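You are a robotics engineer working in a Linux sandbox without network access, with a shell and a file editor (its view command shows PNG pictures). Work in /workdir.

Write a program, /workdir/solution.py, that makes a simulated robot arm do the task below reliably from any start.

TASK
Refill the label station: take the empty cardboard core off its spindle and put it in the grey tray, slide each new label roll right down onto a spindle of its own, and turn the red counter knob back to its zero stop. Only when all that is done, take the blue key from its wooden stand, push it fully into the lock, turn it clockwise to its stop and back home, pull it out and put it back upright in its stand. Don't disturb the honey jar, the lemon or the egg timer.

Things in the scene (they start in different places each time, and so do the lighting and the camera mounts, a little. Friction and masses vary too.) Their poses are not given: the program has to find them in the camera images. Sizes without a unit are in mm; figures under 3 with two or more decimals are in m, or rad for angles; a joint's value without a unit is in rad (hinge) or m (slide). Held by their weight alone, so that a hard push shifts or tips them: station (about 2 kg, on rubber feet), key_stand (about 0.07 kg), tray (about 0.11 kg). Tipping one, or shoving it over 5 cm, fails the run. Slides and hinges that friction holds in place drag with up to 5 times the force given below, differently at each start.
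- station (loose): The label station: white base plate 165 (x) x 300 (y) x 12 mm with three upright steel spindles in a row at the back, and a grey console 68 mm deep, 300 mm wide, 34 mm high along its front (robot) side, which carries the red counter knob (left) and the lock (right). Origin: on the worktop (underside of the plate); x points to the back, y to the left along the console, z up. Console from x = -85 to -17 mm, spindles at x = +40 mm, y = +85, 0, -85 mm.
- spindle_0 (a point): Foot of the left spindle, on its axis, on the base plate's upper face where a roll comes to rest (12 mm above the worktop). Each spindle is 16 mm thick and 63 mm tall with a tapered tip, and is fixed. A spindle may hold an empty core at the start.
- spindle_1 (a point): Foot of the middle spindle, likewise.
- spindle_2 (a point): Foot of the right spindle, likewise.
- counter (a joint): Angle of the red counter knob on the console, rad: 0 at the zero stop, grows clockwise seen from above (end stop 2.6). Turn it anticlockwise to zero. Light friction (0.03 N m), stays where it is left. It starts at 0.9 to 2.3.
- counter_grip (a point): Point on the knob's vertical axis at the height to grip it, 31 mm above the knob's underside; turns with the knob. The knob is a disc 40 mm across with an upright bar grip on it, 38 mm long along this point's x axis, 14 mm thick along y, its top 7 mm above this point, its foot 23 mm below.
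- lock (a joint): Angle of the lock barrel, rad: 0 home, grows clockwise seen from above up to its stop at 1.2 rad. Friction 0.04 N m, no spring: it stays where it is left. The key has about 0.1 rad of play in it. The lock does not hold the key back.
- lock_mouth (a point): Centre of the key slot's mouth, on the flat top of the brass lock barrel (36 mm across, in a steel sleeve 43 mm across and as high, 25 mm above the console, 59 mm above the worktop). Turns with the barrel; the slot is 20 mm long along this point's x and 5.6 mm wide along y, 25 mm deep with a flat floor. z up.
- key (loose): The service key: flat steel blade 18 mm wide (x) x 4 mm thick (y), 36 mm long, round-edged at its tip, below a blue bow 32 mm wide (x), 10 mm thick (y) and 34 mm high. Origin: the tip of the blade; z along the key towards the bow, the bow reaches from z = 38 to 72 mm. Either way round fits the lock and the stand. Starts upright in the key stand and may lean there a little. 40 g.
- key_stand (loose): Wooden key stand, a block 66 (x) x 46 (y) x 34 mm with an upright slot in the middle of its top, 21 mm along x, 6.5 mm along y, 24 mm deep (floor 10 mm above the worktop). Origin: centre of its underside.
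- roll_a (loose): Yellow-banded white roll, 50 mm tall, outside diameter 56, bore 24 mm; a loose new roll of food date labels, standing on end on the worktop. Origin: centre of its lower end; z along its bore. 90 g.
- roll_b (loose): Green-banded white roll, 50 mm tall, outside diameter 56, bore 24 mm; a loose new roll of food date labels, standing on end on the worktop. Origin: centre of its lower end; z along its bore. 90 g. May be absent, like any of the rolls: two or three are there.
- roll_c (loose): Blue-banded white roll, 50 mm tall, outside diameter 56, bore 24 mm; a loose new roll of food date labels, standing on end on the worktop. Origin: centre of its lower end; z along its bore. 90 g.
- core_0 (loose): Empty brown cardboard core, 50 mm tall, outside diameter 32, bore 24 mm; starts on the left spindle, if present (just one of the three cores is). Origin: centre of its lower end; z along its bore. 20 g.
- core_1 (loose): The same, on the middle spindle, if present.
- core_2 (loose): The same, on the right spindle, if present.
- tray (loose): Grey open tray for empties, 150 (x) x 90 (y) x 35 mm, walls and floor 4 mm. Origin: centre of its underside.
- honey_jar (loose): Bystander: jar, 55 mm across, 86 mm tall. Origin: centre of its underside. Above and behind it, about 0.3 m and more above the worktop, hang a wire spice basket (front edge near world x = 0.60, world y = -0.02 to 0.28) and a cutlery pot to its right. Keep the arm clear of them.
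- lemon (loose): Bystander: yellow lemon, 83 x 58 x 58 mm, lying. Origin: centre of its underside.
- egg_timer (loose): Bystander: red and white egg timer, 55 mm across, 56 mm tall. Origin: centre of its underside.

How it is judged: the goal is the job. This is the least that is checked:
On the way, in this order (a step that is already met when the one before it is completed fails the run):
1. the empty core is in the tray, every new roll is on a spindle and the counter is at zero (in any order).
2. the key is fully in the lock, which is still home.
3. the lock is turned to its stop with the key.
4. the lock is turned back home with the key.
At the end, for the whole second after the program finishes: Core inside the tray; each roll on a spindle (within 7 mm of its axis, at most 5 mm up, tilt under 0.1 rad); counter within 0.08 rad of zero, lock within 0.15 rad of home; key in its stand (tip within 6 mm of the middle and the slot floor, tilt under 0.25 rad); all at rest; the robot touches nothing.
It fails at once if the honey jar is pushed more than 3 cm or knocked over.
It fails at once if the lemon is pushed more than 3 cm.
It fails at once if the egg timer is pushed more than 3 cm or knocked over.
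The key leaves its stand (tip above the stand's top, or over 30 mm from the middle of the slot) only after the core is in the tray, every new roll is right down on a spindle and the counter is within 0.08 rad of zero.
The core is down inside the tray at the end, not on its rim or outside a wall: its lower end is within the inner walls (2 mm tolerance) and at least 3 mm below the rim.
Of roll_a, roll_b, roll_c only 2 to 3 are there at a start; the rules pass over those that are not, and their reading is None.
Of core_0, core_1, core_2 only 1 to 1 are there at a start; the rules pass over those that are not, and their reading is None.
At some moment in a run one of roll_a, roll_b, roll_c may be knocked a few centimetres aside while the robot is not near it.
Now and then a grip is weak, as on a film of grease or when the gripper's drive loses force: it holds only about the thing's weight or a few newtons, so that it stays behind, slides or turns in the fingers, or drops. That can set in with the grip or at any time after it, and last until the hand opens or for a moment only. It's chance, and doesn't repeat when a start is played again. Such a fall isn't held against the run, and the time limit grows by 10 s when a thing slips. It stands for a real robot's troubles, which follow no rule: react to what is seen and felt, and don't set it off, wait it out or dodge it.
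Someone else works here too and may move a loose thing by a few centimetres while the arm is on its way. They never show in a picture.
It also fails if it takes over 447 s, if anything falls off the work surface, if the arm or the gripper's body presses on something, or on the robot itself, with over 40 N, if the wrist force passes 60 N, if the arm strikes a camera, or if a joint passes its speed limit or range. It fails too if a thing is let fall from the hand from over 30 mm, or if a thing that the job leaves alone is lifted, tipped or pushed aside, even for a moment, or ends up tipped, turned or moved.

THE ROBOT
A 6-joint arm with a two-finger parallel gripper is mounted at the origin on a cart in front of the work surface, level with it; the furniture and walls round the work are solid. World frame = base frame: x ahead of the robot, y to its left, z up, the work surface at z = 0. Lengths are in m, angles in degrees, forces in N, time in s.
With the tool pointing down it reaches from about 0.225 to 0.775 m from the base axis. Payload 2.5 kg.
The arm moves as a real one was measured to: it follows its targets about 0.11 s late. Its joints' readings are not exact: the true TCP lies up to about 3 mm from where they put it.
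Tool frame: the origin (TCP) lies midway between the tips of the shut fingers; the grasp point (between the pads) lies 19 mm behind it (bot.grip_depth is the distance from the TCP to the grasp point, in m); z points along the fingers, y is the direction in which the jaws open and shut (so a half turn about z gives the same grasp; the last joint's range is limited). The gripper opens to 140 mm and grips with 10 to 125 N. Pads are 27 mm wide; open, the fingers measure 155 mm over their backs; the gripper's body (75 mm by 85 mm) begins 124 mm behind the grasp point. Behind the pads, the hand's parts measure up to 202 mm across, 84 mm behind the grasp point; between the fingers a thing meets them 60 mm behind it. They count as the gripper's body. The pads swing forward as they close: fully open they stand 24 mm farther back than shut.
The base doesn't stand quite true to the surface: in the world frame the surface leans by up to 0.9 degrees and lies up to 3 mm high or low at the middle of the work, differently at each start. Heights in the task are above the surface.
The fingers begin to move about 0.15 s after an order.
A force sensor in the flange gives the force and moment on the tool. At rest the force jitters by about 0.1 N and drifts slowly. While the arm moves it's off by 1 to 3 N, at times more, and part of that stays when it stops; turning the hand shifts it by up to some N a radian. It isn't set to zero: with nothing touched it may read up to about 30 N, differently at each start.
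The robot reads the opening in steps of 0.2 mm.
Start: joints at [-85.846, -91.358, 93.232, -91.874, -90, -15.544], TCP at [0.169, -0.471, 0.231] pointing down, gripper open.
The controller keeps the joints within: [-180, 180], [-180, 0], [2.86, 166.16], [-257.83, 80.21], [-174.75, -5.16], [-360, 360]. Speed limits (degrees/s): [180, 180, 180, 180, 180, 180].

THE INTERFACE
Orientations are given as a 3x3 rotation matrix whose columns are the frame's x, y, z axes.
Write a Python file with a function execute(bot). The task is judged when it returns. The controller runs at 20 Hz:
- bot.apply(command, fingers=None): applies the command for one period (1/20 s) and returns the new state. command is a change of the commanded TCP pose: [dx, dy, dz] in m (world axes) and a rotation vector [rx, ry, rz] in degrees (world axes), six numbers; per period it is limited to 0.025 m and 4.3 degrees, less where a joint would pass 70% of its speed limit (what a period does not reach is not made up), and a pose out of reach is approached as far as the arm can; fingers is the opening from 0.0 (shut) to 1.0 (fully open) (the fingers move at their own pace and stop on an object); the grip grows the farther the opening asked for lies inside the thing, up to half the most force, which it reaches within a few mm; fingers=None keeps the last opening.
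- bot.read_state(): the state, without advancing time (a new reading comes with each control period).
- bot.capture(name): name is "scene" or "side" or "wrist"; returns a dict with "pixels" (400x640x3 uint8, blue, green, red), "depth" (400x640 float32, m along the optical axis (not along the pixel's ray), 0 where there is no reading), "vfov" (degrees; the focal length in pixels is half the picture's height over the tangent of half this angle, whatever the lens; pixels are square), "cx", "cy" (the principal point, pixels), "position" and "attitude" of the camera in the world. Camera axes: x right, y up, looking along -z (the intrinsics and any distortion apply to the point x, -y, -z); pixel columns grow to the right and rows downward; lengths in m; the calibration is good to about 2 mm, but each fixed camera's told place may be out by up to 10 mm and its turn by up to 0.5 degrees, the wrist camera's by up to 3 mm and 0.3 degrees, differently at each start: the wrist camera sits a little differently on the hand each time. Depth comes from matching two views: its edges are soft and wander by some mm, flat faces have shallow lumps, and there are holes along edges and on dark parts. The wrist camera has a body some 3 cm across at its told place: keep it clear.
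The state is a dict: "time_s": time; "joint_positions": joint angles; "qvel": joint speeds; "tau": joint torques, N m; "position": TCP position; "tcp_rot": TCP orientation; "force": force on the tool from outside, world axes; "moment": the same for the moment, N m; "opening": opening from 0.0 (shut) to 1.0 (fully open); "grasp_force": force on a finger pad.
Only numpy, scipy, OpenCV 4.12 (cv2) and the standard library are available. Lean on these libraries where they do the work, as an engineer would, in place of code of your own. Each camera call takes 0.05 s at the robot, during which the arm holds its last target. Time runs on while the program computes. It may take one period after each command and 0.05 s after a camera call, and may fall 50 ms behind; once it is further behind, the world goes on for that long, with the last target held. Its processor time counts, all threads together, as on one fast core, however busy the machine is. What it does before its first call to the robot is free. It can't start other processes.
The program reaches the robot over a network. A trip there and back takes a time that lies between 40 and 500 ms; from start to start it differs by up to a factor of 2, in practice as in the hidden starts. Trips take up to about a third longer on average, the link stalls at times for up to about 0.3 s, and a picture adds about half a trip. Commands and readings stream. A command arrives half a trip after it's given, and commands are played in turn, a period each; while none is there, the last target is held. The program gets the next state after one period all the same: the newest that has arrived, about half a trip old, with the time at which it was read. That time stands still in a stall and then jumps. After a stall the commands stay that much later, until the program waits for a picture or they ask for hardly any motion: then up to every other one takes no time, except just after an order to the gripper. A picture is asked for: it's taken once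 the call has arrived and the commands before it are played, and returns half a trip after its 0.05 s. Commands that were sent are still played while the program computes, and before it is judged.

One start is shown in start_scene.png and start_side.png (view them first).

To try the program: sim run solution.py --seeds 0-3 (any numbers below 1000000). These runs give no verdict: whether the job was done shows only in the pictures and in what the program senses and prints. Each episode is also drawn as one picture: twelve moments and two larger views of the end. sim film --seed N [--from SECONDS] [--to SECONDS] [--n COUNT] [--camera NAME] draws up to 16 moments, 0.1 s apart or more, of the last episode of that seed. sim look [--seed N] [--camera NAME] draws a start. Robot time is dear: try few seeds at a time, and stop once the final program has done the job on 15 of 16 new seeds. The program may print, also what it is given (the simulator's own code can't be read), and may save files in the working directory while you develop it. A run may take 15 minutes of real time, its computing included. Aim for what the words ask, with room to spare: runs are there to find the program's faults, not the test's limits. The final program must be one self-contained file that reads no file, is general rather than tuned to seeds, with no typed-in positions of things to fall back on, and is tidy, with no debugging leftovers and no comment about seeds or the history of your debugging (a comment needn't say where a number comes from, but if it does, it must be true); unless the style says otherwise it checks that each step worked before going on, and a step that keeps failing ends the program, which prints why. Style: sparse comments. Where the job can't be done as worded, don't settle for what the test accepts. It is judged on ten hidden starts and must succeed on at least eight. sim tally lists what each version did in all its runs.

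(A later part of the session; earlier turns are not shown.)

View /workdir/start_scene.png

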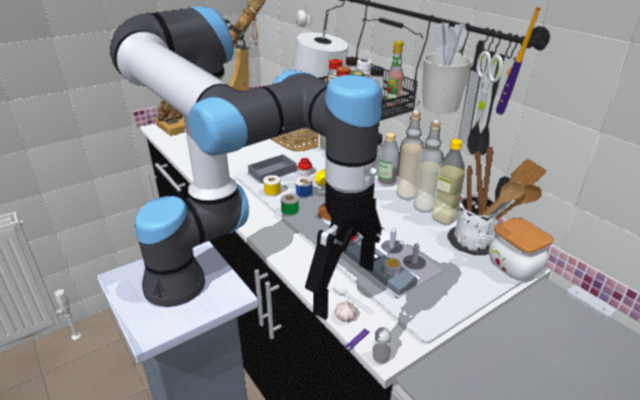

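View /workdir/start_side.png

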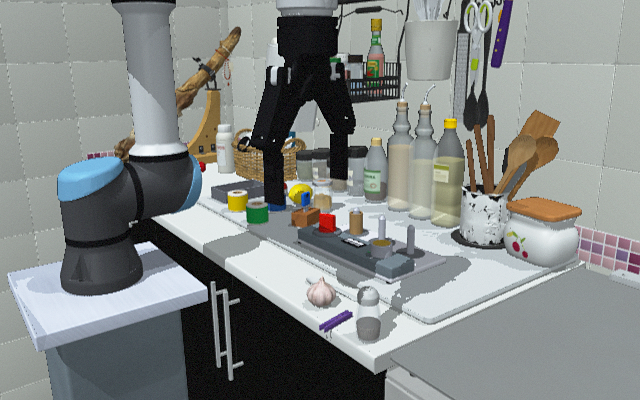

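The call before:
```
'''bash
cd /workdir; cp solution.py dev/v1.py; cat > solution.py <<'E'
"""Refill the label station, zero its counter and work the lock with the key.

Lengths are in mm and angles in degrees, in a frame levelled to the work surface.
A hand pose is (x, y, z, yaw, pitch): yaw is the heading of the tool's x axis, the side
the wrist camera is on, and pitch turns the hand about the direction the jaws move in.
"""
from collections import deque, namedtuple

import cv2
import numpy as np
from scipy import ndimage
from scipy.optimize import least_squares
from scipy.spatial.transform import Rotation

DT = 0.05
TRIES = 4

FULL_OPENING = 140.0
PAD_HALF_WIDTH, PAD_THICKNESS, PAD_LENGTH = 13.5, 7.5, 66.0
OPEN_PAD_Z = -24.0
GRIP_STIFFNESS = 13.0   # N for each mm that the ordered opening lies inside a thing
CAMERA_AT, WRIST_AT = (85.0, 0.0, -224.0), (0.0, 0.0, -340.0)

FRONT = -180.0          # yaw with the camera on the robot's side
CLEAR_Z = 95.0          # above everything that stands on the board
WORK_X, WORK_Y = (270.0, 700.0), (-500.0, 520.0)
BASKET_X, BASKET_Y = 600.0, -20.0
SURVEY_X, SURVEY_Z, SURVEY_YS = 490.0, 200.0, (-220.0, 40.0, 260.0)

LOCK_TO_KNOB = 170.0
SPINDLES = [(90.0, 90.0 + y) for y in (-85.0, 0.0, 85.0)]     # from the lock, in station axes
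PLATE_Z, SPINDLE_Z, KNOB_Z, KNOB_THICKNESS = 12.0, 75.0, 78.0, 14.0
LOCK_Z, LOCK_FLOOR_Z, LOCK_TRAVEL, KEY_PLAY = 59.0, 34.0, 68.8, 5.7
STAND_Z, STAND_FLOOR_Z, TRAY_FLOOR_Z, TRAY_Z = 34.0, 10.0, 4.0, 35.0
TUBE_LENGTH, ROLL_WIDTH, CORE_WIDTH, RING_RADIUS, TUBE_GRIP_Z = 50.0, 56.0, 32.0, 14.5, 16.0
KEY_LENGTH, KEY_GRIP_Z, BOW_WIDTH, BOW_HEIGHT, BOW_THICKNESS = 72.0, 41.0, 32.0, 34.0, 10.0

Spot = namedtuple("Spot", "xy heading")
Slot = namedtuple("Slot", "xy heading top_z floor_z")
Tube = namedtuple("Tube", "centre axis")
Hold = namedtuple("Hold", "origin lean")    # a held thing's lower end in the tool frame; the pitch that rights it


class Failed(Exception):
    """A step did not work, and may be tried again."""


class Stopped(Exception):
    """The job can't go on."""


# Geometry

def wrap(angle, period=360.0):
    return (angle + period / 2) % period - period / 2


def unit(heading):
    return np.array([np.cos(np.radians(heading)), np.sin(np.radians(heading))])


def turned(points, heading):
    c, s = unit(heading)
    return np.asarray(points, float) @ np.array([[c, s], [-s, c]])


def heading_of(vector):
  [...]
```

```text
0647_236
0 [-0.23 -2.84 -0.86] [0.98 1.   1.01] st (array([ 484.75, -300.84]), 8.2, 121.1, 0.0, [None, 'core', None])
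     [] None (array([459.04,  31.61]), 175.4, Spot(xy=array([457.99,  30.43]), heading=176.44332088859986)) 
1 [-0.06 -2.85 -0.84] [0.99 1.   1.01] st None
     [array([510.03, 195.97]), array([437.12, 125.58])] None (array([461.99,  32.04]), 175.5, Spot(xy=array([461.  ,  32.03]), heading=173.72269477835084)) 
2 [-0.24 -2.85 -0.85] [0.99 1.   1.01] st None
     [array([439.39, 126.64]), array([512.22, 197.05])] (array([484.7 , 365.16]), False) (array([463.83,  32.84]), 175.3, None) 
3 [-0.21 -2.85 -0.9 ] [0.99 1.   1.01] st (array([ 484.98, -301.06]), 8.22, 120.4, 0.0, [None, 'core', None])
     [] None None 
4 [-0.23 -2.85 -0.83] [0.99 1.   1.01] st (array([ 484.28, -302.87]), 8.74, -2.8, 0.0, [None, 'core', None])
     [] None (array([459.27,  31.31]), 175.1, None) 
5 [-0.23 -2.85 -0.83] [0.99 1.   1.01] st None
     [array([469.62, 260.86])] (array([484.29, 364.88]), False) None 
6 [-0.23 -2.85 -0.83] [0.99 1.   1.01] st None
     [array([467.71, 260.04]), array([437.86, 126.1 ])] None (array([462.42,  32.32]), 175.3, Spot(xy=array([461.65,  33.51]), heading=175.62032266462265)) 
7 [-0.23 -2.85 -0.83] [0.99 1.   1.01] st (array([ 484.26, -302.71]), 8.76, 0.3, 0.0, [None, None, None])
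     [] None None Hold(origin=array([-0.08,  0.07, 17.43]), lean=0.11371185586279536)
8 [-0.23 -2.85 -0.83] [0.99 1.   1.01] st None
     [array([468.3 , 260.16])] (array([482.74, 370.41]), True) (array([462.96,  32.46]), 175.2, Spot(xy=array([462.8 ,  33.45]), heading=175.193256380462)) 
9 [-0.23 -2.85 -0.83] [0.99 1.   1.01] st (array([ 484.27, -302.72]), 8.78, 0.6, 0.0, ['roll', None, None])
     [] None None Hold(origin=array([-1.08,  0.1 , 18.79]), lean=0.27804037967705203)
10 [-0.23 -2.85 -0.83] [0.99 1.   1.01] st (array([ 484.33, -302.81]), 8.76, -1.4, 0.0, ['roll', None, 'roll'])
     [] None (array([459.39,  31.3 ]), 175.1, None) 
11 [-0.23 -2.85 -0.83] [0.99 1.   1.01] st None
     [] None (array([461.2 ,  31.93]), 175.3, Spot(xy=array([461.26,  32.09]), heading=174.74611895538553)) 
12 [-0.23 -2.85 -0.83] [0.99 1.   1.01] st (array([ 484.3 , -302.69]), 8.79, -2.0, 0.0, ['roll', None, 'roll'])
      blade -0.03 0.14 [-1.8  42.21]
     [] None (array([459.03,  29.43]), 175.1, None) Hold(origin=array([-1.83,  0.  , 42.21]), lean=0.17069638396907866)
13 [-0.23 -2.85 -0.83] [0.99 1.   1.01] st (array([ 483.23, -302.75]), 8.65, -1.2, 0.0, [None, None, 'roll'])
      blade 0.05 -0.12 [-1.58 42.16]
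     [] None None Hold(origin=array([-1.53,  0.  , 42.16]), lean=-0.16729673524363692)
14 [-0.23 -2.85 -0.83] [0.99 1.   1.01] st None
     [] None None Hold(origin=array([-1.42,  0.  , 42.19]), lean=-0.2451519695853342)
0647_386
0 [-1.12 -0.14  0.09] [1.01 1.   0.99] st (array([ 454.41, -340.02]), -6.73, 98.9, 0.0, [None, 'core', None])
     [] None (array([482.95,  42.38]), 154.7, Spot(xy=array([483.09,  41.35]), heading=160.69715466515441)) 
1 [-1.08 -0.18 -0.04] [1.01 1.   0.99] st None
     [array([509.72, 184.24]), array([426.24, 129.17])] None (array([484.62,  41.93]), 154.8, Spot(xy=array([483.39,  42.14]), heading=156.4793335032536)) 
2 [-1.12 -0.15  0.1 ] [1.01 1.   0.99] st None
     [array([427.61, 129.07]), array([511.07, 184.11])] (array([492.27, 373.42]), False) (array([485.77,  41.81]), 154.7, None) 
3 [-1.08 -0.11 -0.01] [1.01 1.   0.99] st (array([ 454.35, -340.42]), -6.7, 99.4, 0.0, [None, 'core', None])
     [] None None 
4 [-1.11 -0.15  0.08] [1.01 1.   0.99] st (array([ 454.2 , -340.36]), -6.69, 0.6, 0.0, [None, 'core', None])
     [] None None 
5 [-1.11 -0.15  0.08] [1.01 1.   0.99] st None
     [array([511.32, 183.9 ])] (array([480.13, 371.28]), False) None 
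6 [-1.11 -0.15  0.08] [1.01 1.   0.99] st None
     [array([510.52, 184.16]), array([443.72, 120.14])] None (array([485.17,  41.75]), 154.8, Spot(xy=array([481.42,  44.96]), heading=161.69732118728575)) 
7 [-1.11 -0.15  0.08] [1.01 1.   0.99] st (array([ 454.35, -340.42]), -6.7, -1.3, 0.0, [None, None, None])
     [] None None Hold(origin=array([-0.22, -0.07, 16.17]), lean=0.16384045113982737)
8 [-1.11 -0.15  0.08] [1.01 1.   0.99] st None
     [array([480.04, 221.2 ])] (array([490.31, 378.5 ]), True) (array([485.3 ,  41.52]), 154.8, Spot(xy=array([484.46,  43.07]), heading=155.76009526888478)) 
9 [-1.11 -0.15  0.08] [1.01 1.   0.99] st (array([ 454.25, -340.41]), -6.73, -1.4, 0.0, ['roll', None, None])
     [] None None Hold(origin=array([-0.38, -0.07, 16.13]), lean=0.12561707132476846)
10 [-1.11 -0.15  0.08] [1.01 1.   0.99] st (array([ 454.21, -340.28]), -6.71, 0.7, 0.0, ['roll', None, 'roll'])
     [] None None 
11 [-1.11 -0.15  0.08] [1.01 1.   0.99] st None
     [] None (array([484.56,  41.56]), 154.9, Spot(xy=array([483.85,  42.03]), heading=152.96541542466514)) 
12 [-1.11 -0.15  0.08] [1.01 1.   0.99] st (array([ 454.3 , -340.37]), -6.7, -1.0, 0.0, ['roll', None, 'roll'])
      blade -0.23 -0.06 [-0.99 41.  ]
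     [] None None Hold(origin=array([-1.21,  0.  , 41.  ]), lean=0.17348784528327932)
13 [-1.11 -0.15  0.08] [1.01 1.   0.99] st (array([ 453.93, -340.08]), -6.75, -0.7, 0.0, [None, None, 'roll'])
      blade -0.44 -0.35 [-0.63 40.98]
     [] None None Hold(origin=array([-1.07,  0.  , 40.98]), lean=0.10384127507674668)
14 [-1.11 -0.15  0.08] [1.01 1.   0.99] st None
     [] None None Hold(origin=array([-0.82,  0.  , 41.04]), lean=-0.24718021453132505)
15 [-1.11 -0.15  0.08] [1.01 1.   0.99] st None
     [] None None Hold(origin=array([-1.32,  0.  , 40.99]), lean=0.2702405692944885)
16 [-1.11 -0.15  0.08] [1.01 1.   0.99] st (array([ 454.02, -339.96]), -6.75, 0.2, 0.0, [None, None, 'roll'])
      blade 0.13 -0.07 [-1.21 40.97]
     [] None None Hold(origin=array([-1.08,  0.  , 40.97]), lean=-0.20815312493393578)
17 [-1.11 -0.15  0.08] [1.01 1.   0.99] st None
      blade -0.25 0.07 [-0.99 40.96]
     [] None (array([484.52,  41.51]), 154.7, None) Hold(origin=array([-1.24,  0.  , 40.96]), lean=0.32908585696717413)
18 [-1.11 -0.15  0.08] [1.01 1.   0.99] st None
      blade -0.39 -0.28 [-0.73 40.96]
     [] None (array([484.85,  41.62]), 155.0, None) Hold(origin=array([-1.12,  0.  , 40.96]), lean=0.12801411756921577)
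19 [-1.11 -0.15  0.08] [1.01 1.   0.99] st None
     [] None (array([484.63,  41.47]), 154.8, Spot(xy=array([483.14,  38.  ]), heading=154.38733206857881)) 
s3
0 [ 1.08 -0.84 -1.74] [1.01 1.01 0.98] st (array([ 462.84, -353.39]), 1.85, 96.4, 0.0, [None, None, 'core'])
     [] None (array([441.97,  31.1 ]), 161.1, Spot(xy=array([442.43,  30.  ]), heading=163.3823380031647)) 
1 [ 1.09 -0.83 -1.75] [1.01 1.01 0.98] st (array([ 462.82, -353.39]), 1.85, 98.3, 0.0, [None, None, 'core'])
     [] None (array([441.95,  31.03]), 161.0, Spot(xy=array([441.85,  30.25]), heading=162.6698421291058)) 
2 [ 1.09 -0.84 -1.75] [1.01 1.01 0.98] st None
     [array([431.27, 257.43]), array([423.33, 144.97]), array([507.86, 191.62])] None (array([444.25,  31.91]), 160.9, Spot(xy=array([443.95,  32.38]), heading=160.02283713726425)) 
3 [ 1.08 -0.82 -1.75] [1.01 1.   0.99] st None
     [array([425.21, 146.22]), array([509.69, 192.82]), array([433.14, 258.75])] (array([499.37, 370.72]), False) (array([446.14,  32.82]), 160.9, None) 
6 [ 1.09 -0.86 -1.74] [1.01 1.   0.99] st None
     [array([425.15, 146.63]), array([433.07, 259.15]), array([509.7 , 193.25])] (array([499.49, 371.38]), False) None 
7 [ 1.09 -0.86 -1.74] [1.01 1.   0.99] st None
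     [array([432.1 , 258.22]), array([508.72, 192.4 ]), array([424.18, 145.75])] (array([498.22, 377.79]), False) (array([445.06,  32.58]), 160.8, Spot(xy=array([444.7 ,  33.66]), heading=161.92366377720572)) 
8 [ 1.09 -0.86 -1.74] [1.01 1.   0.99] st None
     [array([507.6 , 191.81]), array([423.06, 145.14])] None (array([444.  ,  32.12]), 161.0, Spot(xy=array([443.22,  32.45]), heading=161.1389923130008)) 
9 [ 1.09 -0.86 -1.74] [1.01 1.01 0.98] st None
     [array([423.16, 145.48])] None (array([443.98,  32.37]), 161.0, Spot(xy=array([444.25,  31.47]), heading=160.4985811242195)) 
10 [ 1.09 -0.86 -1.74] [1.01 1.   0.99] st None
     [] None None 
11 [ 1.09 -0.86 -1.74] [1.01 1.   0.99] st None
     [] None None 
12 [ 1.09 -0.86 -1.74] [1.01 1.   0.99] st (array([ 462.89, -353.26]), 1.85, 97.9, 0.0, [None, None, 'core'])
     [] None None 
13 [ 1.09 -0.86 -1.74] [1.   1.   0.99] st (array([ 462.62, -353.37]), 1.78, 96.5, 0.0, [None, None, 'core'])
     [] None None 
14 [ 1.09 -0.86 -1.74] [1.01 1.   0.99] st (array([ 462.48, -353.41]), 1.87, 95.8, 0.0, [None, None, 'core'])
     [] None None 
15 [ 1.09 -0.86 -1.74] [1.01 1.   0.99] st (array([ 462.48, -353.4 ]), 1.87, 95.6, 0.0, [None, None, 'core'])
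     [] None None None
16 [ 1.09 -0.86 -1.74] [1.01 1.   0.99] st None
     [] None (array([442.74,  31.51]), 161.0, Spot(xy=array([442.54,  30.34]), heading=164.14749428992954)) None
```

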